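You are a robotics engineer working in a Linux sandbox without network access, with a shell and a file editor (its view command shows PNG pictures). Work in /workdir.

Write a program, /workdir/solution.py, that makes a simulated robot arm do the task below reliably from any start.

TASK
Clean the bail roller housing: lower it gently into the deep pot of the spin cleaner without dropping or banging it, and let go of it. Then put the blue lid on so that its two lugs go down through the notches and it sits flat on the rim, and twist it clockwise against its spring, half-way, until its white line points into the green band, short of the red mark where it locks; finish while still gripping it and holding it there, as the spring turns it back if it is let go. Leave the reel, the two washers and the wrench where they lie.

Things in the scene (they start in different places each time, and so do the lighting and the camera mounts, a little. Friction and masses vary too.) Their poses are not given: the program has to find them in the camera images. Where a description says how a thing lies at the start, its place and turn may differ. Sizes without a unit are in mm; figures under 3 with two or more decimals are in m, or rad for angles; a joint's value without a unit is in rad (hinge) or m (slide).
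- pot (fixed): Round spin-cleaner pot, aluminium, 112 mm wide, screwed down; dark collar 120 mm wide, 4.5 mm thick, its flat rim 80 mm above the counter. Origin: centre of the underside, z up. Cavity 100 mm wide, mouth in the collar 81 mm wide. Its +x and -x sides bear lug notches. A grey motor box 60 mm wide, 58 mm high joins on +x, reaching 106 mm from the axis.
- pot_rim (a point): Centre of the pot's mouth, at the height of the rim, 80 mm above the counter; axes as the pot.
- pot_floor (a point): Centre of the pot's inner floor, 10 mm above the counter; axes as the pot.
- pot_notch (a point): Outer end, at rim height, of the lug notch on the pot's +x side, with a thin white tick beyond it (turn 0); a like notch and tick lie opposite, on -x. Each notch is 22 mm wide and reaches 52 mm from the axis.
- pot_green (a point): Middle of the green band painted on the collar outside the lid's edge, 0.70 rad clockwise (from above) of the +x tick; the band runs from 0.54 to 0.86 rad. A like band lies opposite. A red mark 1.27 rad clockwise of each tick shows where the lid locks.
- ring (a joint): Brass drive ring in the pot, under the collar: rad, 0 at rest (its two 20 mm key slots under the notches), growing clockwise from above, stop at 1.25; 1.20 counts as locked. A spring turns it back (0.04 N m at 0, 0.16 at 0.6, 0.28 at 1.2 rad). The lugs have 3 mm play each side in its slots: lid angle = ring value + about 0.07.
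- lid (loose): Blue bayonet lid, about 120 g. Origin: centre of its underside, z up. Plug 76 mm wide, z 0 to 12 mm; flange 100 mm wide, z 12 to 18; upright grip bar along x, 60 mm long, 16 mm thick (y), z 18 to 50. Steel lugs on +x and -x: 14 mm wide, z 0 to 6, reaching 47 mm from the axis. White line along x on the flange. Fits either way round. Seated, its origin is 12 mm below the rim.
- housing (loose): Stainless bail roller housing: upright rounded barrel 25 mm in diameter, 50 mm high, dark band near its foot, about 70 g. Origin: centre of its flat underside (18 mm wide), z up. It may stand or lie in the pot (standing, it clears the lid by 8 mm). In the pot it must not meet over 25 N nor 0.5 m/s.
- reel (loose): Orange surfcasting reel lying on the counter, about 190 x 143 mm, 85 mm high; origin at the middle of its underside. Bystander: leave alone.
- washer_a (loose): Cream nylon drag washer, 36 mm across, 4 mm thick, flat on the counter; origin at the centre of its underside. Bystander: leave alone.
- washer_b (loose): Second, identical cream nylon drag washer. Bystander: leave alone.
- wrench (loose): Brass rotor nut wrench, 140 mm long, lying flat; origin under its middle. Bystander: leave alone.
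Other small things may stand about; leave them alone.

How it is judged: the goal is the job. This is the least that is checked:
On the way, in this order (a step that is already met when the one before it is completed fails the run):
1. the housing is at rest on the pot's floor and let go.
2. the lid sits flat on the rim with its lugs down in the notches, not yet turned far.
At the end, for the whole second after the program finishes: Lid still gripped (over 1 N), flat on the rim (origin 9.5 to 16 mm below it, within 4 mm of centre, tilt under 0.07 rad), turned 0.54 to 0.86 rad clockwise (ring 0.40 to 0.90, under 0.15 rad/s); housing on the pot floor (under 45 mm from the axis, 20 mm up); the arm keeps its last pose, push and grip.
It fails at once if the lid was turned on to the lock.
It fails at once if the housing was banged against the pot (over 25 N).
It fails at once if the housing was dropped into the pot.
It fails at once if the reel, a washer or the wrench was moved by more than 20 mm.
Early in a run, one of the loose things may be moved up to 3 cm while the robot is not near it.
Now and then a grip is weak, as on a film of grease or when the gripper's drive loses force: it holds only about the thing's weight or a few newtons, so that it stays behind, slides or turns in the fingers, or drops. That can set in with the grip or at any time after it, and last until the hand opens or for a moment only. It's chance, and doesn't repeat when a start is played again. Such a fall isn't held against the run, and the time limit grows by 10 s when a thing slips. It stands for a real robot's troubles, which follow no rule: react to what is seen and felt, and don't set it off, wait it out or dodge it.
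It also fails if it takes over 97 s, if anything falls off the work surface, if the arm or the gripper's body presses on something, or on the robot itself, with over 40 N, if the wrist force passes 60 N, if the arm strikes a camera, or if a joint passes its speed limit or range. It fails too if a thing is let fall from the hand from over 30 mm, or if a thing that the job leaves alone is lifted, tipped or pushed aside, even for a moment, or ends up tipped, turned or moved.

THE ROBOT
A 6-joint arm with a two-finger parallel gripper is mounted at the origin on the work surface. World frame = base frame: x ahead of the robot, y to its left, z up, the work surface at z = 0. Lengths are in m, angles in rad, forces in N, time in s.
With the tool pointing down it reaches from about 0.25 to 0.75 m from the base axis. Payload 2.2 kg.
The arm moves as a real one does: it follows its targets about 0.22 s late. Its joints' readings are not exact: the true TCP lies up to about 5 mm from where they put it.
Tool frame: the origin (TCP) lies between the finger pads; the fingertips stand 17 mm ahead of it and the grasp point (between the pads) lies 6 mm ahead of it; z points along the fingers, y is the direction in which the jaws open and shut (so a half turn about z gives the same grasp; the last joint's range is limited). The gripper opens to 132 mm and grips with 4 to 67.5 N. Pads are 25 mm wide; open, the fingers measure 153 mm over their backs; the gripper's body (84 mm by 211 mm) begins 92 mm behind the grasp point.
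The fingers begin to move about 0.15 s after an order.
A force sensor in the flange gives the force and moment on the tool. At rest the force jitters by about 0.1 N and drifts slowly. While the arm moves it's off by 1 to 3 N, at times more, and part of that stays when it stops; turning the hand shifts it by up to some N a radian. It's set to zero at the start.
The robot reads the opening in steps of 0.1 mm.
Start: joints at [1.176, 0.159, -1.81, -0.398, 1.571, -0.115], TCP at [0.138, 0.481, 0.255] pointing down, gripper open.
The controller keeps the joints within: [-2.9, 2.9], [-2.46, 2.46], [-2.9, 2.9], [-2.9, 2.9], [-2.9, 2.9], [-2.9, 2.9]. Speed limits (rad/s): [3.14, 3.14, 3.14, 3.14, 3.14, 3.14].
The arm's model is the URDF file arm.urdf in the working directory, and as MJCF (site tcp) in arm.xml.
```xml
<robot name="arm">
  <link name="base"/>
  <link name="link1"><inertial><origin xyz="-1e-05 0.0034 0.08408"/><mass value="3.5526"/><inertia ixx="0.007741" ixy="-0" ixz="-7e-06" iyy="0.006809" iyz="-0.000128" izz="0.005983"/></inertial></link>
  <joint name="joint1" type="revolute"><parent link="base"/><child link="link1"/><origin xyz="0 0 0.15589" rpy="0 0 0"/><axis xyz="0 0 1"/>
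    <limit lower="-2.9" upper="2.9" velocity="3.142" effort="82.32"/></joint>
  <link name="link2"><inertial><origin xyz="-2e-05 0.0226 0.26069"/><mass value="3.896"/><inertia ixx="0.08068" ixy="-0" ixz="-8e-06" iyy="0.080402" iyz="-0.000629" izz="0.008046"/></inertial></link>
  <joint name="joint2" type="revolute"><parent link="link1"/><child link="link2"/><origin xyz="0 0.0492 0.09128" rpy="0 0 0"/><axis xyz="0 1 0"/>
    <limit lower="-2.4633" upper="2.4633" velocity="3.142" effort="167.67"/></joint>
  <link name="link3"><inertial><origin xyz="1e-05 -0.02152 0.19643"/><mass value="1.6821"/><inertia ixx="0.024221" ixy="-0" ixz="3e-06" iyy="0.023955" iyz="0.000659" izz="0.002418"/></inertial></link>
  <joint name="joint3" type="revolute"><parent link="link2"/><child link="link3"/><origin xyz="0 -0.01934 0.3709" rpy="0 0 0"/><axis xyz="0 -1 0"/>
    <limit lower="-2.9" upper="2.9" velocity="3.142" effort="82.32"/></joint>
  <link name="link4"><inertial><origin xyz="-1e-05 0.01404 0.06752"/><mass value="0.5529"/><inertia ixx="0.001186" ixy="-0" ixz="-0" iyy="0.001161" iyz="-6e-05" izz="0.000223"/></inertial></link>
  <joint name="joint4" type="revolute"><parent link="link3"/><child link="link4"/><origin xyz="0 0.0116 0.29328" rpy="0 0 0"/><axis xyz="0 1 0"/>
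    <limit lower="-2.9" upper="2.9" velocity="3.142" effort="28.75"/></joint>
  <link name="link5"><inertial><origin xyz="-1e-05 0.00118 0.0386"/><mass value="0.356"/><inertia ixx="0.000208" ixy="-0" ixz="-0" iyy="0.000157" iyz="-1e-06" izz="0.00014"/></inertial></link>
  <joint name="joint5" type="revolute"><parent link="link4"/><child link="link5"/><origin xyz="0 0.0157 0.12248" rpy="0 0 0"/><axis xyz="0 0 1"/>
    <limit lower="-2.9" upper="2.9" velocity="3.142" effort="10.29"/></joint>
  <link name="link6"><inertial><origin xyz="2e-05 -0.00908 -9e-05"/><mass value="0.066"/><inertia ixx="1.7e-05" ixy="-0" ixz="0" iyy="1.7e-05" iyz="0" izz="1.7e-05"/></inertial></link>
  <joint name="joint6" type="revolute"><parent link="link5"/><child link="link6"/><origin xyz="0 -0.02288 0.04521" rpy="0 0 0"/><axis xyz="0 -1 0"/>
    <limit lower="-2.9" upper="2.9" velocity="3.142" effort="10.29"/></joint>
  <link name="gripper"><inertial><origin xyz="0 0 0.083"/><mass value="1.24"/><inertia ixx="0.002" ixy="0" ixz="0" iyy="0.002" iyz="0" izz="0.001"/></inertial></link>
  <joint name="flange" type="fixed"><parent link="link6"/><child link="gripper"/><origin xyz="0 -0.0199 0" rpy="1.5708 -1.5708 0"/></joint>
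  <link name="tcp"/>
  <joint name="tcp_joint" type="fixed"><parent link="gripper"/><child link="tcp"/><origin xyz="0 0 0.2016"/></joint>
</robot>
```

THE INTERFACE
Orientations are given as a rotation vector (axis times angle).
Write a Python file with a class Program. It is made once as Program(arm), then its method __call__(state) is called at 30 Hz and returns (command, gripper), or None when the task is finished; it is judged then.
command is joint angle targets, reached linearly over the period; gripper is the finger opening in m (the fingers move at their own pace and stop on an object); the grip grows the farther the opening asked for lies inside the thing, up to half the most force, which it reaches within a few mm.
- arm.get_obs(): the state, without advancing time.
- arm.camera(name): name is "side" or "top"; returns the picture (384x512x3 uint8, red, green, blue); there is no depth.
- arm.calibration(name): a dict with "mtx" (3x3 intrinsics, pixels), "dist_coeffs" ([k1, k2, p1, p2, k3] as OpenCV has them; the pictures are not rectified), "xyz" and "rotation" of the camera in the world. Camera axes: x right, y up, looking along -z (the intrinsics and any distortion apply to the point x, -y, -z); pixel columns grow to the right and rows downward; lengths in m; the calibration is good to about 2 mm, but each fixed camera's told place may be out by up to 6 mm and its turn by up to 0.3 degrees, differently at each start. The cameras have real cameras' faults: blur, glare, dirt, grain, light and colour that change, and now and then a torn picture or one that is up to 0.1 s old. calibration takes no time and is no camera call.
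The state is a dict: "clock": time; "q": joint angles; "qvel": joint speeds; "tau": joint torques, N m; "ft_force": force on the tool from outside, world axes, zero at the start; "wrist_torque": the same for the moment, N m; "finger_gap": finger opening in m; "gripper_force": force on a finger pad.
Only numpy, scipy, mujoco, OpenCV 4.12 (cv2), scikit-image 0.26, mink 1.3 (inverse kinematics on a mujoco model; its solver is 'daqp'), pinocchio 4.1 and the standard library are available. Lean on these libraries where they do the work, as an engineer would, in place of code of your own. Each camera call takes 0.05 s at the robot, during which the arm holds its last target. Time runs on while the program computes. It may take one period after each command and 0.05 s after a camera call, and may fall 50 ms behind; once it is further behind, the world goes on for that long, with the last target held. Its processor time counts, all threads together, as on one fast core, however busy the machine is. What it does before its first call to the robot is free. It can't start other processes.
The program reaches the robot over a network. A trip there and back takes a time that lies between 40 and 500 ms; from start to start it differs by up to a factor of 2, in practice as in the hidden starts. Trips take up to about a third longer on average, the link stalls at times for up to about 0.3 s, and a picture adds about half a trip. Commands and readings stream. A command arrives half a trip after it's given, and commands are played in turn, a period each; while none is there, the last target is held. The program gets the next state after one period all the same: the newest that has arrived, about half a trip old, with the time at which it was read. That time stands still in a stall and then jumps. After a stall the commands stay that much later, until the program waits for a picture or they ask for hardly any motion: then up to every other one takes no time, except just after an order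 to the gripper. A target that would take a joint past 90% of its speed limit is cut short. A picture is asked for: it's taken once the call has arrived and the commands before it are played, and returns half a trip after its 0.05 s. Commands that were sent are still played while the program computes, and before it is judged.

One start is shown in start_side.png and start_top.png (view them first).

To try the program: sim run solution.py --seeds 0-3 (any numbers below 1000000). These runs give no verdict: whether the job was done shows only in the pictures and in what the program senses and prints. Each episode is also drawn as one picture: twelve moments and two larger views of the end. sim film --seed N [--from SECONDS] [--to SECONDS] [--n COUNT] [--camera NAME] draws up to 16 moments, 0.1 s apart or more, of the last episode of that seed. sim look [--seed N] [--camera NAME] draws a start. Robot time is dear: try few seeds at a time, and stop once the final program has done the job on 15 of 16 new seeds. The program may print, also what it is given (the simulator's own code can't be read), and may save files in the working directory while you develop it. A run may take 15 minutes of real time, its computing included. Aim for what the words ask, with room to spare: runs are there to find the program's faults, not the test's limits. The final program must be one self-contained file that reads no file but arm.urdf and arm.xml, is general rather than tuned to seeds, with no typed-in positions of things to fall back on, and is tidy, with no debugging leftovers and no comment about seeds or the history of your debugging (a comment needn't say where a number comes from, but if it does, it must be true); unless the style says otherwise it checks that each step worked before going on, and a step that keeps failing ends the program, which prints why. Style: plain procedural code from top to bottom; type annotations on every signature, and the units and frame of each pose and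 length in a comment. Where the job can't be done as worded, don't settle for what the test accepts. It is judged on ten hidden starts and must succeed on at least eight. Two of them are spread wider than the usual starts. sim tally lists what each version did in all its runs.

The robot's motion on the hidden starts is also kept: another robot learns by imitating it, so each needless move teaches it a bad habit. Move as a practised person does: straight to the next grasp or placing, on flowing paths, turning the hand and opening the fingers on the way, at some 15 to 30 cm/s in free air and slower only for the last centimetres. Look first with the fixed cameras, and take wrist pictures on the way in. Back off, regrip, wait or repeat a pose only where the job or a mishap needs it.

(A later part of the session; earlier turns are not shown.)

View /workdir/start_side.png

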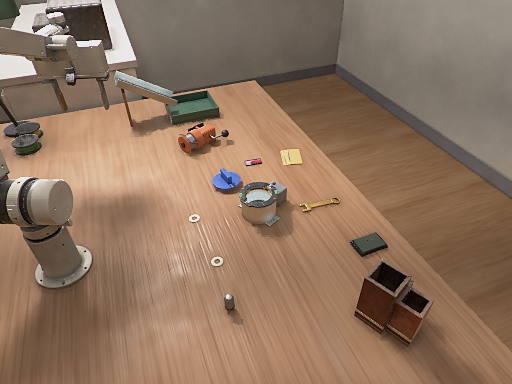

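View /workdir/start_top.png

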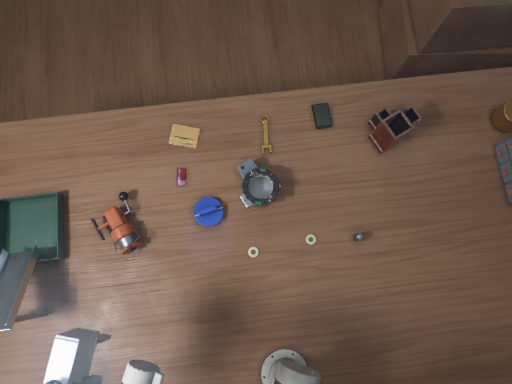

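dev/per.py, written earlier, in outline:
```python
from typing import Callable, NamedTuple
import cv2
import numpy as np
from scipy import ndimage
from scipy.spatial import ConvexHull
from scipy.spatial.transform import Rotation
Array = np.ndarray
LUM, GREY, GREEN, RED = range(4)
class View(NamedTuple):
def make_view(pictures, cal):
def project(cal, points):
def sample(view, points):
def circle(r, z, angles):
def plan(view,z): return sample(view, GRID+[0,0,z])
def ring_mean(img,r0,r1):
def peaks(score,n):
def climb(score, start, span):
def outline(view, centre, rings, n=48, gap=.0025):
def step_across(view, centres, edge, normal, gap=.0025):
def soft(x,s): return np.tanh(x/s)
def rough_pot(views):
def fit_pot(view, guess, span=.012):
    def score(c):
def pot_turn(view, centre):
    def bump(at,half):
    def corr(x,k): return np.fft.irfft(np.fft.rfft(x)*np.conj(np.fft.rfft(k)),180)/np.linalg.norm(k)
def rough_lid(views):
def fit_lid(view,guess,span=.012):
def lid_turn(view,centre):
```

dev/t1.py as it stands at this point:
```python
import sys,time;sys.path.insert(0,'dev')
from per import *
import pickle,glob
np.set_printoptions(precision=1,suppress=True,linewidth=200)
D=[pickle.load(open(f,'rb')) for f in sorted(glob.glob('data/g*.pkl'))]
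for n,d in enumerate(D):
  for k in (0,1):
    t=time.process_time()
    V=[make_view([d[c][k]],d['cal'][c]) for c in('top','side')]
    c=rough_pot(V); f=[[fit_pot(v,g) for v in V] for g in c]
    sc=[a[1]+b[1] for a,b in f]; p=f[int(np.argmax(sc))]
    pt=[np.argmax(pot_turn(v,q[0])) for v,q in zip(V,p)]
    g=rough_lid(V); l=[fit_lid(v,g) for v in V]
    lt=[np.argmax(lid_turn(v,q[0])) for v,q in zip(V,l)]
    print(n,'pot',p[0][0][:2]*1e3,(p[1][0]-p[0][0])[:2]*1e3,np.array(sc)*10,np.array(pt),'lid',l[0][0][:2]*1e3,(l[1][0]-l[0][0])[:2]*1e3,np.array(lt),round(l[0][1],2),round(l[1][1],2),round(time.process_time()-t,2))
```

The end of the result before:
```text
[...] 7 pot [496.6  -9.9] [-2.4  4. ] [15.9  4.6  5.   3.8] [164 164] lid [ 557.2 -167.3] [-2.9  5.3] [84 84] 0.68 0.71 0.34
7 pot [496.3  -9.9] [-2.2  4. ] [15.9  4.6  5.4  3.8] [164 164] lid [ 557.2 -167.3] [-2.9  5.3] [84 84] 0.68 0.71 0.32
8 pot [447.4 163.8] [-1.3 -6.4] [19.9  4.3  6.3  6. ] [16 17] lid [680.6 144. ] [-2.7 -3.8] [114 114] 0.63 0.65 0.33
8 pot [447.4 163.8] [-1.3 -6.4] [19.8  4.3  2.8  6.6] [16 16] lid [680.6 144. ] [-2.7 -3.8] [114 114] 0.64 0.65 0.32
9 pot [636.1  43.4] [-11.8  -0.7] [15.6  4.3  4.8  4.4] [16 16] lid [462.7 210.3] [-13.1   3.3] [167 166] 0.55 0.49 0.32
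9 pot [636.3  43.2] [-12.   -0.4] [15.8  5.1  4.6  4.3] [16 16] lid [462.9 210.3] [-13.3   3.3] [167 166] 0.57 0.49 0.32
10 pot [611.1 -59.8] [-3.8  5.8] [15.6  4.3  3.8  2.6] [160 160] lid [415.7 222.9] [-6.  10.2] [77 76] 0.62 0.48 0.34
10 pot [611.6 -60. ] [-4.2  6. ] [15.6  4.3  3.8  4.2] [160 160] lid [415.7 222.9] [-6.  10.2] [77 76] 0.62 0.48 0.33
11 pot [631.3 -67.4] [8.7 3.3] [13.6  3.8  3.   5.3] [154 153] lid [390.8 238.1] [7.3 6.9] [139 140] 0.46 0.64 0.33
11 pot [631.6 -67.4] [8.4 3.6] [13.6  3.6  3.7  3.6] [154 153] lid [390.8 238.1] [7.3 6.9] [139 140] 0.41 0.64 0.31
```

```bash
cd /workdir; cat > dev/viz.py <<'E'
import cv2,numpy as np
from per import project
def crop(im,cal,c,h,curves=(),size=300):
    u,v=np.round(project(cal,np.array(c,float))).astype(int)
    p=cv2.copyMakeBorder(im,100,100,100,100,0)
    o=cv2.resize(p[v-h+100:v+h+100,u-h+100:u+h+100],(size,size),interpolation=cv2.INTER_CUBIC)
    s=size/(2*h)
    for P in curves:
        for q in (project(cal,P)-[u-h,v-h]+.5)*s-.5:
            cv2.circle(o,tuple(np.round(q).astype(int)),1,(255,0,255),-1)
    return o
def save(tiles,n,name='pics/z.png'):
    while len(tiles)%n: tiles.append(tiles[0]*0)
    cv2.imwrite(name,np.vstack([np.hstack(tiles[i:i+n]) for i in range(0,len(tiles),n)])[...,::-1])
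E
cat > dev/t2.py <<'E'
import sys,time;sys.path.insert(0,'dev')
from per import *
from viz import *
import pickle,glob
D=[pickle.load(open(f,'rb')) for f in sorted(glob.glob('data/g*.pkl'))]
T=[]
for n in (1,2,3,4,6,9):
    d=D[n]
    V=[make_view([d[c][0]],d['cal'][c]) for c in('top','side')]
    g=rough_pot(V)[0]
    for v,c in zip(V,('top','side')):
        p=fit_pot(v,g)[0]
        T.append(crop(d[c][0],v.cal,p+[0,0,.06],32,[p+circle(r,.08,TURN) for r in(.06,.0405)],400))
    for v,c in zip(V,('top','side')):
        T.append(crop(d[c][0],v.cal,[0,0,0],42,[circle(.08,.01,TURN)],400))
save(T[:16],4);save(T[16:],4,'pics/z2.png')
E
python dev/t2.py
```

View /workdir/pics/z.png

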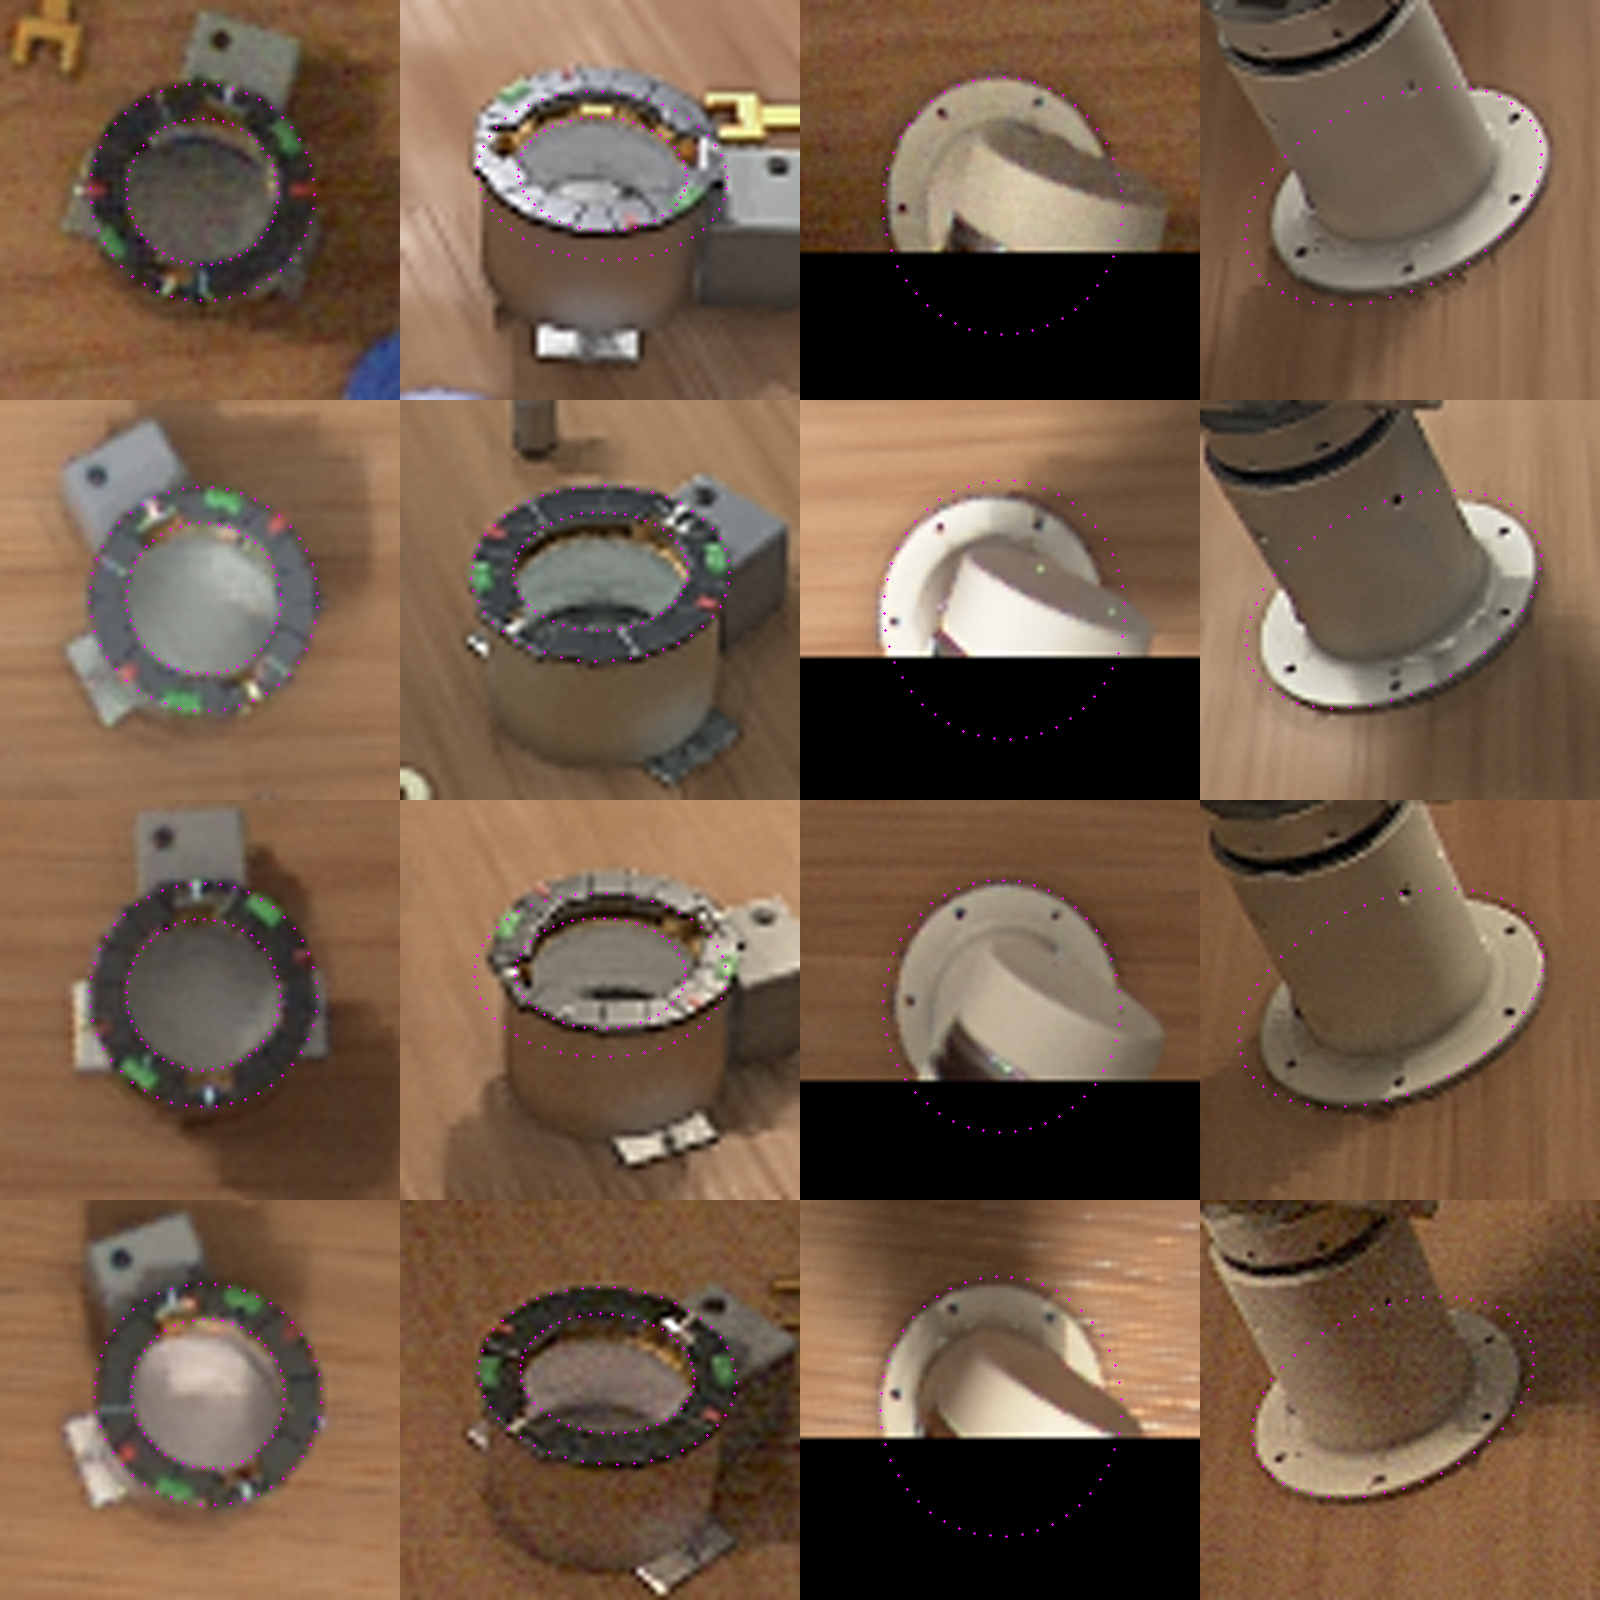

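```bash
cd /workdir; cat >> dev/per.py <<'E'

COLLAR=[(.06,.08),(.06,.0755)]
def fit_pot(view, guess, span=.018):
    e,n=outline(view,guess,COLLAR,72)
    return climb(lambda c:soft(step_across(view,c,e,n)[...,GREY],.4).mean(1),guess,span)

def marks(view, c, yaw):
    def patch(at, half, r=(.053,.055,.057)):
        a=yaw+at+np.linspace(-half,half,5)
        return sample(view,c[:,None]+np.vstack([circle(q,RIM_Z,a+k) for q in r for k in (0,np.pi)])).mean(1)
    g=patch(-.7,.14); r=patch(-1.27,.03); w=patch(0,.015); bg=(patch(-1.03,.06)+patch(-.33,.1)+patch(-1.5,.06))/3
    g,r,w=g-bg,r-bg,w-bg
    return 2*(g[:,GREEN])+r[:,RED]+.2*w[:,LUM]

def fit_base(view,R,h,span=.018):
    e,n=outline(view,np.zeros(3),[(R,h),(R,0)],96)
    uv=project(view.cal,e)
    up=project(view.cal,np.array([0,0,.1]))-project(view.cal,np.zeros(3)); up/=np.linalg.norm(up)
    d=project(view.cal,e+.001*n)-uv; d/=np.linalg.norm(d,axis=1)[:,None]
    k=(uv[:,1]<376)&(d@up<.4)
    e,n=e[k],n[k]
    return climb(lambda c:soft(step_across(view,c,e,n)[...,GREY],.3).mean(1),np.zeros(3),span),e
E
cat > dev/t1.py <<'E'
import sys,time;sys.path.insert(0,'dev')
from per import *
from viz import *
import pickle,glob
np.set_printoptions(precision=1,suppress=True,linewidth=200)
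D=[pickle.load(open(f,'rb')) for f in sorted(glob.glob('data/g*.pkl'))]
S={};T=[]
for n,d in enumerate(D):
    V=[make_view([d[c][0]],d['cal'][c]) for c in('top','side')]
    g=rough_pot(V)[0]; p=[fit_pot(v,g) for v in V]
    pt=[np.argmax(pot_turn(v,q[0])) for v,q in zip(V,p)]
    m=[climb(lambda c:marks(v,c,np.radians(t)),q[0],.004) for v,q,t in zip(V,p,pt)]
    g=rough_lid(V); l=[fit_lid(v,g,.018) for v in V]
    b=[fit_base(v,.076,.008) for v in V]
    for v,q,c in zip(V,b,('top','side')): T.append(crop(d[c][0],v.cal,[0,0,0],40,[q[1]+q[0][0]]))
    print(n,'pot',(p[1][0]-p[0][0])[:2]*1e3,np.array(pt),'marks-outline',(m[0][0]-p[0][0])[:2]*1e3,(m[1][0]-p[1][0])[:2]*1e3,'lid',(l[1][0]-l[0][0])[:2]*1e3,'base',b[0][0][0][:2]*1e3,b[1][0][0][:2]*1e3,(b[1][0][0]-b[0][0][0])[:2]*1e3)
    for R in np.arange(.072,.080,.001):
      for h in (.002,.004,.006,.008,.01,.012):
        S.setdefault((R,h),[]).append([[*fit_base(v,R,h)[0][0][:2]*1e3,fit_base(v,R,h)[0][1]*100] for v in V])
for k in S: print(np.array(k)*1e3,np.mean(S[k],0).ravel())
save(T,6)
E
python dev/t1.py
```

View /workdir/pics/z.png

```text
0 pot [-6.4 -2.4] [152 152] marks-outline [ 0.7 -1.6] [ 0.  -2.7] lid [-6.2 -1.3] base [4.4 2.9] [-3.1  7.3] [-7.6  4.4]
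1 pot [5.1 9.1] [156 157] marks-outline [3.6 0.7] [ 0.  -2.4] lid [2.7 6.7] base [4.7 0.9] [6.2 8.4] [1.6 7.6]
2 pot [  6.9 -12. ] [26 26] marks-outline [ 0.9 -0.4] [-0.2 -1.8] lid [  6.7 -12.4] base [-5.8  7.6] [0.9 2.4] [ 6.7 -5.1]
3 pot [-0.7 -0.7] [4 5] marks-outline [-0.4 -2.4] [ 0.  -1.8] lid [0.2 4.7] base [ 1.3 -3.6] [3.8 2.2] [2.4 5.8]
4 pot [ 0.9 -5.6] [25 25] marks-outline [ 1.1 -0.7] [-1.1 -2.7] lid [-2.4 -3.8] base [-2.2  5.1] [-6.   4.2] [-3.8 -0.9]
5 pot [4.7 6. ] [173 173] marks-outline [-1.8 -4.2] [ 0.2 -3.8] lid [7.3 8.2] base [-0.9 -1.6] [ 2.9 12.2] [ 3.8 13.8]
6 pot [0.2 7.6] [167 168] marks-outline [-0.7 -0.9] [ 1.1 -4.4] lid [-3.6  7.6] base [0.9 2. ] [-5.3  8.7] [-6.2  6.7]
7 pot [-2.2 10.9] [165 164] marks-outline [1.6 4.7] [ 0.2 -1.3] lid [-2.9  5.3] base [ 2.7 -2. ] [-2.4  7.3] [-5.1  9.3]
8 pot [ 0.  -3.6] [16 16] marks-outline [1.6 0. ] [ 0.7 -0.4] lid [-2.7 -3.8] base [-2.  -4.4] [-2.4 -2. ] [-0.4  2.4]
9 pot [-12.4   2.7] [16 16] marks-outline [1.1 1.3] [ 0.2 -1.1] lid [-13.1   3.3] base [6.7 4.2] [-5.3  7.8] [-12.    3.6]
10 pot [-2.2  9.8] [160 160] marks-outline [1.8 2.2] [ 0.2 -0.7] lid [-6.  10.2] base [0.7 3.3] [-5.6 10.7] [-6.2  7.3]
11 pot [7.8 5.8] [154 153] marks-outline [-1.1  1.1] [ 0.2 -1.1] lid [7.3 6.9] base [-6.9 -0.9] [-2.2  7.1] [4.7 8. ]
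[72.  2.] [ 5.4  1.8 58.2  0.3  1.2 49.8]
[72.  4.] [ 5.4  1.8 58.2  0.1  1.3 50.7]
[72.  6.] [ 5.3  1.8 58.4 -0.1  1.3 51.9]
[72.  8.] [ 5.3  1.8 58.6 -0.1  1.4 53.5]
[72. 10.] [ 5.3  1.8 58.6 -0.1  1.3 55.1]
[72. 12.] [ 5.3  1.8 58.7 -0.   1.3 56.7]
[73.  2.] [ 4.1  1.7 60.2 -0.4  2.6 55. ]
[73.  4.] [ 4.1  1.7 60.2 -0.5  2.6 56.5]
[73.  6.] [ 4.   1.6 60.4 -0.6  2.7 58. ]
[73.  8.] [ 4.   1.6 60.5 -0.5  2.7 59.4]
[73. 10.] [ 4.   1.6 60.6 -0.5  2.7 60.6]
[73. 12.] [ 4.   1.6 60.7 -0.4  2.6 61.4]
[74.  2.] [ 2.9  1.5 61.8 -1.   4.1 60.5]
[74.  4.] [ 2.8  1.4 61.8 -0.9  4.1 61.8]
[74.  6.] [ 2.8  1.4 61.9 -0.9  4.1 62.8]
[74.  8.] [ 2.8  1.4 62.1 -0.9  4.1 63.5]
[74. 10.] [ 2.9  1.4 62.2 -0.9  4.  63.9]
[74. 12.] [ 2.9  1.4 62.3 -0.8  3.8 63.9]
[75.  2.] [ 1.5  1.4 62.9 -1.4  5.5 64.2]
[75.  4.] [ 1.5  1.4 62.9 -1.3  5.5 64.7]
[75.  6.] [ 1.5  1.4 63.  -1.3  5.4 65. ]
[75.  8.] [ 1.5  1.4 63.2 -1.3  5.2 65. ]
[75. 10.] [ 1.5  1.4 63.1 -1.2  5.1 64.6]
[75. 12.] [ 1.5  1.4 63.2 -1.   4.9 63.5]
[76.  2.] [ 0.3  1.2 63.2 -1.8  6.7 65.3]
[76.  4.] [ 0.3  1.1 63.3 -1.8  6.6 65.2]
[76.  6.] [ 0.3  1.1 63.3 -1.7  6.5 64.8]
[76.  8.] [ 0.3  1.1 63.5 -1.6  6.4 63.8]
[76. 10.] [ 0.3  1.1 63.5 -1.5  6.1 62.3]
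[76. 12.] [ 0.3  1.1 63.5 -1.4  6.1 60.3]
[77.  2.] [-1.1  1.1 62.8 -2.2  8.  63.8]
[77.  4.] [-1.1  1.1 62.9 -2.1  7.9 63. ]
[77.  6.] [-1.1  1.1 62.9 -2.   7.7 61.6]
[77.  8.] [-1.1  1.  63.1 -1.9  7.5 59.7]
[77. 10.] [-1.1  1.  63.2 -1.8  7.5 57.5]
[77. 12.] [-1.1  1.  63.2 -1.8  7.6 55.3]
[78.  2.] [-2.3  0.9 61.9 -2.5  9.3 59.4]
[78.  4.] [-2.3  0.9 62.  -2.4  9.1 57.7]
[78.  6.] [-2.3  0.9 61.9 -2.3  9.  55.7]
[78.  8.] [-2.3  0.9 62.  -2.4  9.  53.5]
[78. 10.] [-2.3  0.9 62.2 -2.4  9.  51.6]
[78. 12.] [-2.3  0.8 62.2 -2.5  9.2 50. ]
[79.  2.] [-3.5  0.7 60.3 -2.6 10.5 52.7]
[79.  4.] [-3.5  0.7 60.4 -2.4 10.4 50.8]
[79.  6.] [-3.5  0.7 60.3 -2.3 10.4 48.9]
[79.  8.] [-3.5  0.7 60.3 -2.4 10.5 47.4]
[79. 10.] [-3.5  0.7 60.6 -2.6 10.5 46.1]
[79. 12.] [-3.5  0.7 60.6 -2.9 10.8 45.2]
[80.  2.] [-4.8  0.4 58.2 -1.9 11.9 46.3]
[80.  4.] [-4.8  0.4 58.3 -1.7 11.8 45. ]
[80.  6.] [-4.8  0.4 58.2 -1.6 11.8 43.8]
[80.  8.] [-4.8  0.4 58.2 -1.8 11.8 42.8]
[80. 10.] [-4.8  0.4 58.5 -2.  11.9 42.1]
[80. 12.] [-4.8  0.4 58.5 -2.4 12.  41.5]
```

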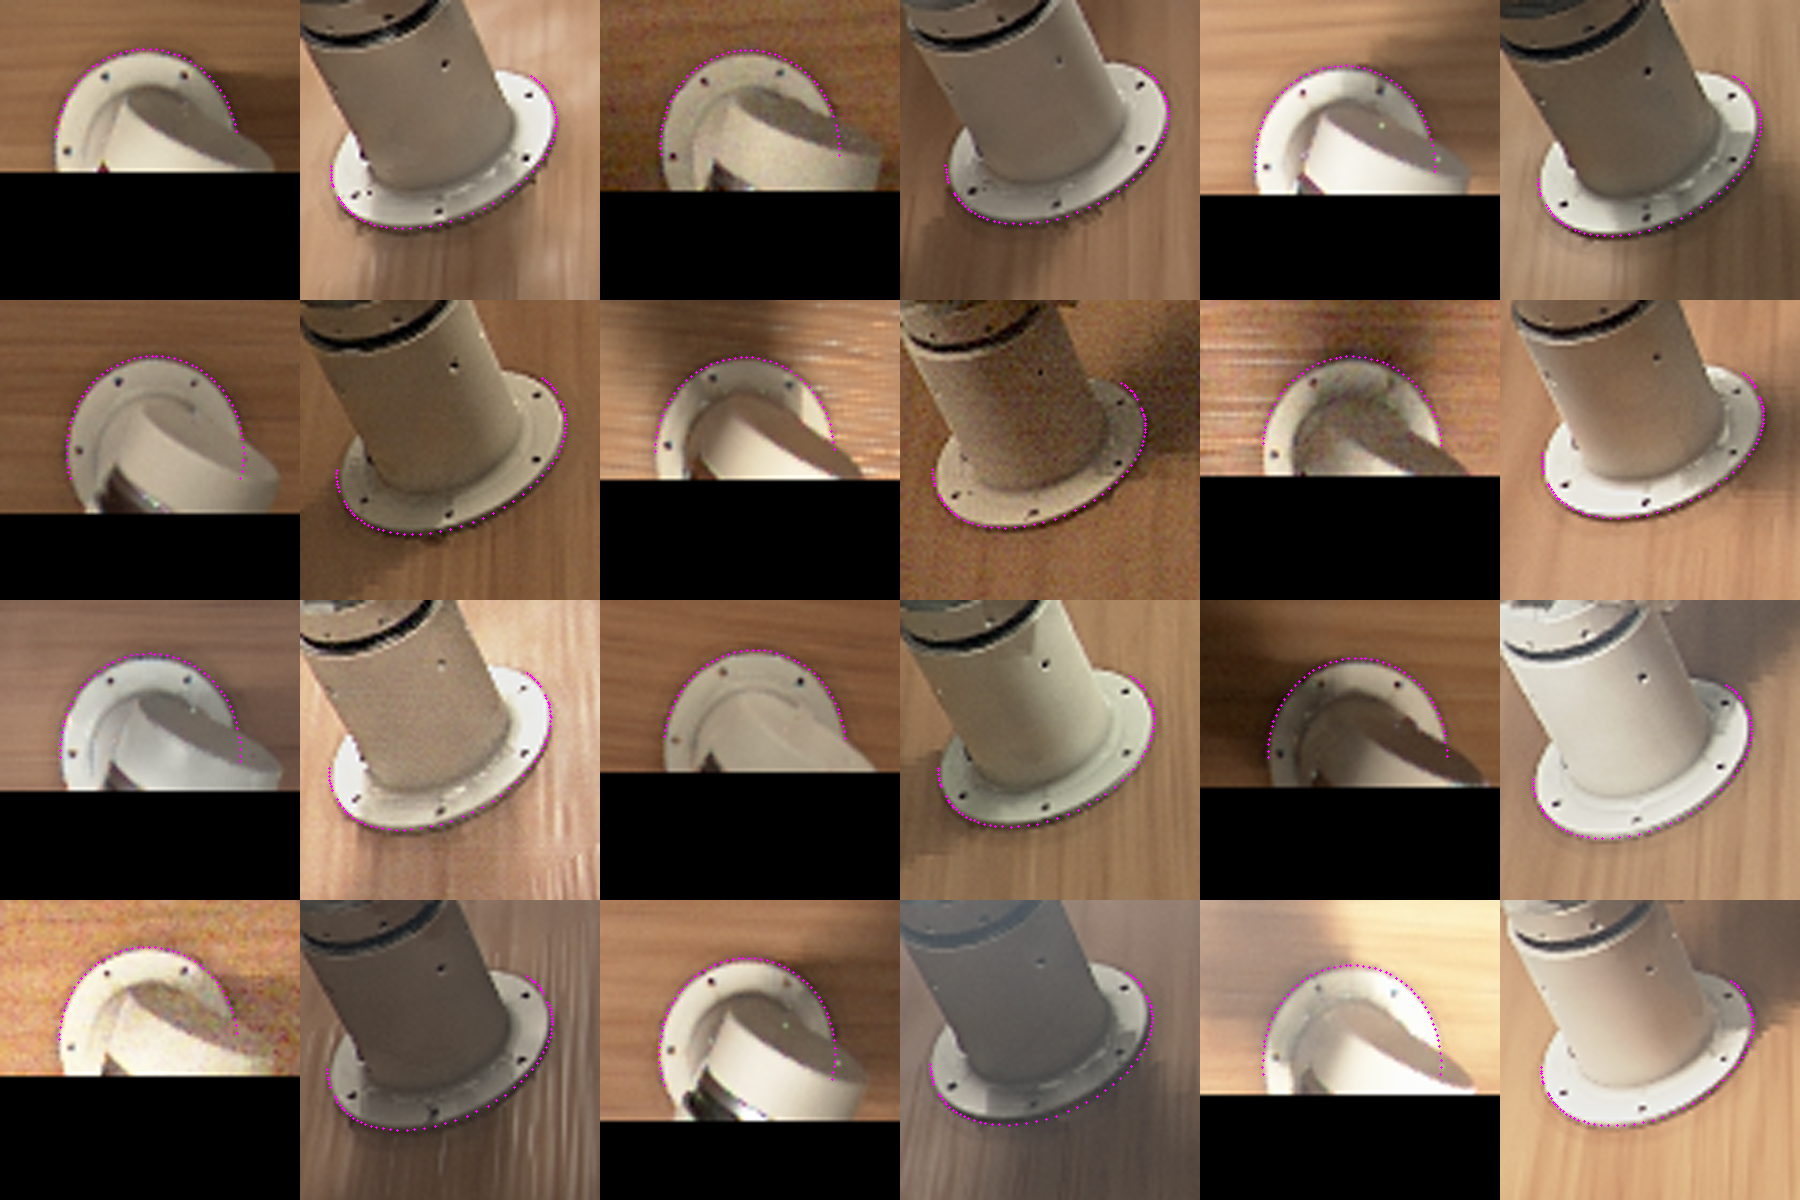

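```bash
cd /workdir; cat > dev/per.py <<'E'
from typing import Callable, NamedTuple
import cv2
import numpy as np
from scipy import ndimage
from scipy.optimize import least_squares
from scipy.spatial.transform import Rotation
cv2.setNumThreads(1)
Array = np.ndarray
RIM_Z=.080
LUM, GREY, GREEN, RED = range(4)

class Camera(NamedTuple):
    xyz: Array
    rot: Array
    mtx: Array
    dist: Array
def camera(cal): return Camera(cal['xyz'],Rotation.from_rotvec(cal['rotation']).as_matrix(),cal['mtx'],cal['dist_coeffs'])
class View(NamedTuple):
    cam: Camera
    rgb: Array
    feat: Array

def make_view(picture, cam):
    rgb = cv2.GaussianBlur(picture.astype(np.float32), (0, 0), 0.6)
    r, g, b = cv2.split(np.log(rgb + 12))
    return View(cam, rgb, cv2.merge([(r+g+b)/3, b - r, g - (r+b)/2, r-g]))

def project(cam, points):
    p = (points - cam.xyz) @ cam.rot
    x, y = -p[..., 0] / p[..., 2], p[..., 1] / p[..., 2]
    k1, k2, p1, p2, k3 = cam.dist
    r2 = x*x + y*y
    k = 1 + r2*(k1 + r2*(k2 + r2*k3))
    xd = x*k + 2*p1*x*y + p2*(r2 + 2*x*x)
    yd = y*k + 2*p2*x*y + p1*(r2 + 2*y*y)
    m = cam.mtx
    return np.stack([m[0,0]*xd + m[0,2], m[1,1]*yd + m[1,2]], -1)

def sample(view, points):
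    uv = project(view.cam, points).astype(np.float32)
    return cv2.remap(view.feat, uv, None, cv2.INTER_LINEAR, borderMode=cv2.BORDER_REPLICATE)

TURN=np.linspace(0,2*np.pi,36,endpoint=False)
def circle(r, z, angles=TURN):
    return np.stack([r*np.cos(angles), r*np.sin(angles), np.full_like(angles, z)], -1)
def barrel(*rings): return np.vstack([circle(r,z) for r,z in rings])
def box(x,y,z): return np.array([[a,b,c] for a in x for b in y for c in z])
def sector(at,half): return np.vstack([circle(r,RIM_Z,at+np.linspace(-half,half,3)) for r in (.0515,.059)])
def turn_z(a): return np.array([[np.cos(a),-np.sin(a),0],[np.sin(a),np.cos(a),0],[0,0,1]])
def placed(pose,pts): return pts@turn_z(pose[3]).T+pose[:3]
CELL=.003
GRID=np.stack(np.meshgrid(np.arange(.14,.86,CELL),np.arange(-.62,.62,CELL),[0.],indexing='ij'),-1)[:,:,0]
def plan(view,z): return sample(view, GRID+[0,0,z])
def ring_mean(img,r0,r1):
    n=int(r1/CELL)+1
    r=np.hypot(*np.mgrid[-n:n+1,-n:n+1])*CELL
    k=((r>=r0)&(r<=r1)).astype(np.float32)
    return cv2.filter2D(img,-1,k/k.sum())
def peaks(score,n):
    i=np.argwhere(score==ndimage.maximum_filter(score,9))
    i=i[np.argsort(-score[tuple(i.T)])[:n]]
    return GRID[tuple(i.T)]

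class Model(NamedTuple):
    parts: list   # (colour index, outline, [hole])
    window: Array

POT=Model([(1,box((.04,.106),(-.03,.03),(0,.058))),(2,box((.04,.106),(-.03,.03),(.058,))),(3,barrel((.056,0),(.056,.0755))),
  (4,circle(.05,.08)),(5,circle(.05,.08),circle(.0415,.068)),(6,barrel((.06,.0755),(.06,.08)),circle(.0405,.0755)),(7,circle(.06,.08),circle(.0405,.08)),
  *[p for s,a in((1,0),(-1,np.pi)) for p in((8,box((s*.0395,s*.052),(-.011,.011),(.08,))),(9,sector(a-.7,.16)),(10,sector(a-1.27,.045)),(11,sector(a,.025)))]],
  barrel((.069,.08),(.066,.072)))
LID=Model([(1,barrel((.038,0),(.038,.012))),(2,barrel((.05,.012),(.05,.018))),(3,circle(.05,.018)),(4,box((-.049,.049),(-.002,.002),(.018,))),
  (5,box((-.03,.03),(-.008,.008),(.018,.05))),(6,box((-.03,.03),(-.008,.008),(.05,)))],np.vstack([barrel((.06,.01),(.06,.02)),box((-.036,.036),(-.014,.014),(.056,))]))
def base_model(R,h): return Model([(1,barrel((R,0),(R,h))),(2,circle(R,h)),(3,barrel((.052,h),(.052,.15),(.065,.16),(.065,.3)))],barrel((.092,0),(.092,.01)))
HOUSING=Model([(1,barrel((.009,0),(.0125,.004),(.0125,.009))),(2,barrel((.0125,.009),(.0125,.044))),(3,barrel((.0125,.045),(.009,.05)))],barrel((.021,-.002),(.021,.055)))

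FINE=5
def fit(view, model, pose, free=(0,1,3), mix=None, steps=8, hidden=(), dbg=None):
    pose=np.array(pose,float)
    uv=project(view.cam,placed(pose,model.window))
    lo=np.maximum(np.floor(uv.min(0)).astype(int)-1,0); hi=np.minimum(np.ceil(uv.max(0)).astype(int)+2,view.rgb.shape[1::-1])
    w,h=hi-lo
    mask=np.zeros((h,w),np.uint8)
    cv2.fillConvexPoly(mask,cv2.convexHull(np.round(uv-lo).astype(np.int32)),1)
    for pts in hidden: cv2.fillConvexPoly(mask,cv2.convexHull(np.round(project(view.cam,pts)-lo).astype(np.int32)),0)
    v,u=np.nonzero(mask)
    data=view.rgb[lo[1]+v,lo[0]+u]
    if mix is not None: data=data@mix
    n=max(p[0] for p in model.parts)+1
    cell=((np.arange(h*FINE)//FINE)[:,None]*w+np.arange(w*FINE)//FINE)*n
    basis=np.stack([np.ones(len(u)),2*u/w-1,2*v/h-1],1)
    outlines=[o for p in model.parts for o in p[1:]]
    pts=np.vstack(outlines); cuts=np.cumsum([len(o) for o in outlines])[:-1]
    def render(pose):
        px=np.round(((project(view.cam,placed(pose,pts))-lo+.5)*FINE-.5)*16).astype(np.int32)
        hulls=(cv2.convexHull(p) for p in np.split(px,cuts))
        label=np.zeros((h*FINE,w*FINE),np.uint8)
        for p in model.parts: cv2.fillPoly(label,[next(hulls) for _ in p[1:]],p[0],shift=4)
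        cover=np.bincount((cell+label).ravel(),minlength=h*w*n).reshape(h,w,n).astype(np.float32)/FINE**2
        cover=cv2.GaussianBlur(cover,(5,5),.8)[v,u]
        return (basis[:,:,None]*cover[:,None,:]).reshape(len(u),-1)
    ridge=np.diag(np.repeat([1e-3,.3,.3],n))
    weight=np.ones((len(u),1))
    delta=np.array([.001,.001,.001,.03])
    for _ in range(steps):
        A=render(pose)
        solve=np.linalg.solve((A*weight).T@A+ridge,(A*weight).T)
        colours=solve@data
        res=data-A@colours
        size=np.linalg.norm(res,axis=1,keepdims=True)
        J=[]
        for i in free:
            d=np.eye(4)[i]*delta
            j=(render(pose+d)-render(pose-d))@colours/2
            J.append((j-A@(solve@j)).ravel())
        J=np.array(J)
        Jw=J*np.broadcast_to(weight,res.shape).ravel()
        move=np.clip(1.4*np.linalg.solve(Jw@J.T+1e-3*np.eye(len(free)),Jw@res.ravel()),-3,3)
        pose[list(free)]+=move*delta[list(free)]
        weight=1/(1+(size/(2.5*np.median(size)+1e-3))**2)
        if np.abs(move).max()<.1 and _>0: break
    if dbg is not None:
        o=np.zeros((h,w,3));o[v,u]=A@colours; o2=o*0;o2[v,u]=data; dbg.append((o2,o))
    plain=data-basis@np.linalg.lstsq(basis,data,rcond=None)[0]
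    return pose,1-(res**2).sum()/(plain**2).sum(),colours[:n]

def pot_map(v):
    f=plan(v,RIM_Z)
    col=ring_mean(f,.044,.057); out=ring_mean(f,.064,.075); ins=ring_mean(f,.02,.037)
    return np.clip(col[...,GREY]-out[...,GREY],-1,.3)+np.clip(np.minimum(out[...,LUM],ins[...,LUM])-col[...,LUM],-.1,.4)

def pot_by_marks(view, near, span=.018):
    g=np.mgrid[-span:span:.002,-span:span:.002,0:1].reshape(3,-1).T+near
    a=np.radians(np.arange(0,360.,3))
    f=sample(view,g[:,None]+circle(.055,RIM_Z,a))
    edge=sample(view,g[:,None]+circle(.056,RIM_Z))-sample(view,g[:,None]+circle(.066,RIM_Z))
    def bump(ch,at,half):
        x=ndimage.uniform_filter1d(ch,2*half-1,axis=1,mode='wrap')-(np.roll(ch,half+2,1)+np.roll(ch,-half-2,1))/2
        x=np.roll(x,round(at/a[1]),1)
        return np.minimum(x[:,:60],x[:,60:])+(x[:,:60]+x[:,60:])/2
    s=2*bump(f[...,GREEN],.7,3)+bump(f[...,RED],1.27,1)+np.tanh(edge[...,GREY]/.4).mean(1)[:,None]
    i,k=np.unravel_index(np.argmax(s),s.shape)
    return np.r_[g[i],a[k]],s.max()

def lid_map(v):
    f=plan(v,.018)[...,GREY]
    return ring_mean(f,0,.046)-ring_mean(f,.056,.07)
def lid_turn(view,centre):
    a=np.radians(np.arange(360.))
    f=sample(view,centre[:3]+np.stack([circle(r,.018,a) for r in (.035,.038,.041,.044,.047)])).mean(0)
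    w=f[:,LUM]-.3*f[:,GREY]
    w=w-np.maximum(np.roll(w,9),np.roll(w,-9))
    w=ndimage.gaussian_filter1d(np.maximum(w,0),1.5,mode='wrap')
    return w[:180]+w[180:]
def off_wood(view,at):
    uv=np.round(project(view.cam,at[:3]+circle(.09,0))).astype(int).clip(0,[511,383])
    wood=np.median(view.rgb[uv[:,1],uv[:,0]],0); wood/=np.linalg.norm(wood)
    return np.eye(3)-.85*np.outer(wood,wood)
E
sed -i 's/^def crop(im,cal/def crop(im,cal/' dev/viz.py
cat > dev/t1.py <<'E'
import sys,time;sys.path.insert(0,'dev')
from per import *
from viz import *
import pickle,glob
np.set_printoptions(precision=1,suppress=True,linewidth=220)
D=[pickle.load(open(f,'rb')) for f in sorted(glob.glob('data/g*.pkl'))]
S={};dbg=[]
for n,d in enumerate(D):
  for k in (0,1):
    t=time.process_time()
    db=dbg if k==0 and n in(1,3,4,10) else None
    V=[make_view(d[c][k],camera(d['cal'][c])) for c in('top','side')]
    g=peaks(sum(pot_map(v) for v in V),1)[0]; p0=[pot_by_marks(v,g) for v in V]
    p=[fit(v,POT,q[0],dbg=db) for v,q in zip(V,p0)]
    g=[peaks(lid_map(v),1)[0] for v in V]; a=np.radians(np.argmax(sum(lid_turn(v,q) for v,q in zip(V,g))))
    l=[fit(v,LID,np.r_[q,a],mix=off_wood(v,q),dbg=db) for v,q in zip(V,g)]
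    b=[fit(v,base_model(.075,.006),np.zeros(4),(0,1),mix=off_wood(v,np.array([.05,0,0])),steps=12,dbg=db) for v in V]
    K=np.array([1e3,1e3,0,57.3])
    print(n,'pot',((p[1][0]-p[0][0])*K)[[0,1,3]],np.array([q[1] for q in p+p0])*10,'lid',((l[1][0]-l[0][0])*K)[[0,1,3]],np.array([q[1] for q in l])*10,'base',b[0][0][:2]*1e3,b[1][0][:2]*1e3,(b[1][0]-b[0][0])[:2]*1e3,round(time.process_time()-t,2))
save([cv2.resize(np.clip(i*(1 if j%6<2 else 2)+(0 if j%6<2 else 80),0,255).astype(np.uint8),(240,220),interpolation=0) for j,p in enumerate(dbg) for i in p],6)
E
OMP_NUM_THREADS=1 OPENBLAS_NUM_THREADS=1 python dev/t1.py
```

View /workdir/pics/z.png

```text
0 pot [-7.  -3.4  2.3] [ 7.5  8.2 16.6 21.5] lid [-6.1 -2.9 -0.8] [9.6 9.5] base [2.2 3.3] [-2.1  1.7] [-4.3 -1.6] 0.73
0 pot [-7.6 -2.9  0.6] [ 7.5  8.2 16.7 22. ] lid [-6.3 -2.6  0.3] [9.6 9.5] base [2.4 3.5] [-2.1  1.9] [-4.5 -1.6] 0.67
1 pot [2.2 6.2 0.3] [ 7.   7.6 26.  17.5] lid [2.1 5.8 0.2] [9.5 9.3] base [2.1 1.2] [6.3 5.7] [4.2 4.5] 0.68
1 pot [ 2.1  6.1 -0. ] [ 7.   7.4 27.5 17.6] lid [2.2 5.9 0.2] [9.5 9.3] base [3.2 1.5] [6.4 5.5] [3.1 4. ] 0.62
2 pot [  5.7 -15.3   0.5] [ 7.9  6.4 26.  23.6] lid [  6.2 -14.1   0.7] [9.7 9.7] base [-5.9  7. ] [ 1.9 -2.4] [ 7.8 -9.4] 0.63
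2 pot [  5.8 -15.2   0.2] [ 7.9  6.5 25.6 23.6] lid [  6.2 -14.3   1.6] [9.8 9.7] base [-6.2  7.2] [ 2.3 -2.4] [ 8.5 -9.6] 0.66
3 pot [-0.   0.8  0.9] [ 6.9  7.9 24.  16.3] lid [-0.8  2.6 -1. ] [9.6 9.3] base [ 0.5 -4.1] [ 3.2 -1.3] [2.8 2.8] 0.72
3 pot [ 0.  -0.2 -0.4] [ 7.   8.  22.7 16.2] lid [-0.7  2.6 -0.6] [9.6 9.3] base [-0.1 -4.3] [ 3.  -1.3] [3.1 2.9] 0.75
4 pot [-0.1 -7.5 -0.8] [ 8.3  8.1 25.3 24.2] lid [-2.4 -6.3  1.5] [9.7 9.5] base [-5.6  6.5] [-4.3 -0.1] [ 1.3 -6.6] 0.6
4 pot [ 0.1 -7.1 -0.6] [ 8.3  8.1 25.2 23. ] lid [-2.7 -7.7  1.6] [9.8 9.6] base [-5.6  6.9] [-4.8  0.3] [ 0.9 -6.7] 0.66
5 pot [6.7 5.1 0.2] [ 8.   9.1 24.5 22.5] lid [ 6.6  7.1 -1.3] [9.6 9.8] base [ 1.3 -2.4] [4.4 8.2] [ 3.1 10.6] 0.76
5 pot [ 5.8  5.7 -0.3] [ 8.   9.2 27.4 21.5] lid [ 6.2  6.8 -0.1] [9.6 9.7] base [ 1.4 -2.4] [4.4 8.1] [ 3.  10.5] 0.63
6 pot [ 0.1  3.7 -0.3] [ 8.1  8.4 23.1 16.6] lid [-3.   5.1  0. ] [9.7 9.5] base [-0.4  1.6] [-4.   3.4] [-3.6  1.8] 0.59
6 pot [ 0.4  3.9 -0.4] [ 8.1  8.4 23.2 19.4] lid [-3.4  4.9  0.4] [9.7 9.7] base [-0.4  1.7] [-4.3  3.3] [-3.9  1.5] 0.64
7 pot [-3.8  4.1  0.6] [ 7.1  8.  24.7 24.3] lid [-3.7  4.1 -0.7] [9.5 9.5] base [ 3.9 -1.8] [-2.6  5.2] [-6.5  7. ] 0.65
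7 pot [-3.2  3.6  0.1] [ 7.1  8.  24.9 24.1] lid [-3.7  4.2 -1.5] [9.5 9.5] base [ 3.  -1.9] [-2.6  5.3] [-5.7  7.2] 0.66
8 pot [-0.9 -4.9 -0.8] [ 8.5  9.1 27.4 19.3] lid [-2.7 -5.1  0.9] [9.7 9.8] base [-1.6 -3.5] [-2.5 -0.9] [-0.9  2.6] 0.65
8 pot [-1.5 -5.  -0.5] [ 8.4  9.2 27.1 19.5] lid [-2.8 -5.  -0.9] [9.7 9.8] base [-1.5 -3.6] [-2.6 -1.4] [-1.1  2.1] 0.67
9 pot [-12.4  -1.2  -0.2] [ 8.4  8.6 23.  19.3] lid [-13.4  -0.4   1.6] [9.3 9.4] base [5.8 3.7] [-4.8  2.7] [-10.6  -1. ] 0.54
9 pot [-12.6  -1.   -0.4] [ 8.5  8.6 24.5 19.2] lid [-13.3  -1.   -0.2] [9.2 9.4] base [6.4 3.5] [-4.4  2.9] [-10.8  -0.6] 0.55
10 pot [-4.4  5.  -0.7] [ 7.3  7.5 24.7 21.8] lid [-5.5  8.  -0.4] [9.5 9.7] base [0.6 2.4] [-5.7  9.2] [-6.3  6.8] 0.66
10 pot [-4.5  4.9 -0.5] [ 7.3  7.5 24.5 21.7] lid [-6.2  7.8  0.5] [9.5 9.7] base [0.4 2.3] [-5.7  9.6] [-6.1  7.3] 0.69
11 pot [ 9.9  3.4 -0.9] [ 7.9  8.6 13.8 25.1] lid [6.9 5.2 1.9] [9.6 9.7] base [-5.3 -0.7] [-4.1  8.9] [1.3 9.6] 0.65
11 pot [ 9.6  3.5 -0.6] [ 7.6  8.7 13.4 25.1] lid [6.8 5.4 2.7] [9.8 9.7] base [-5.8 -0.6] [-4.1  8.8] [1.6 9.3] 0.65
```

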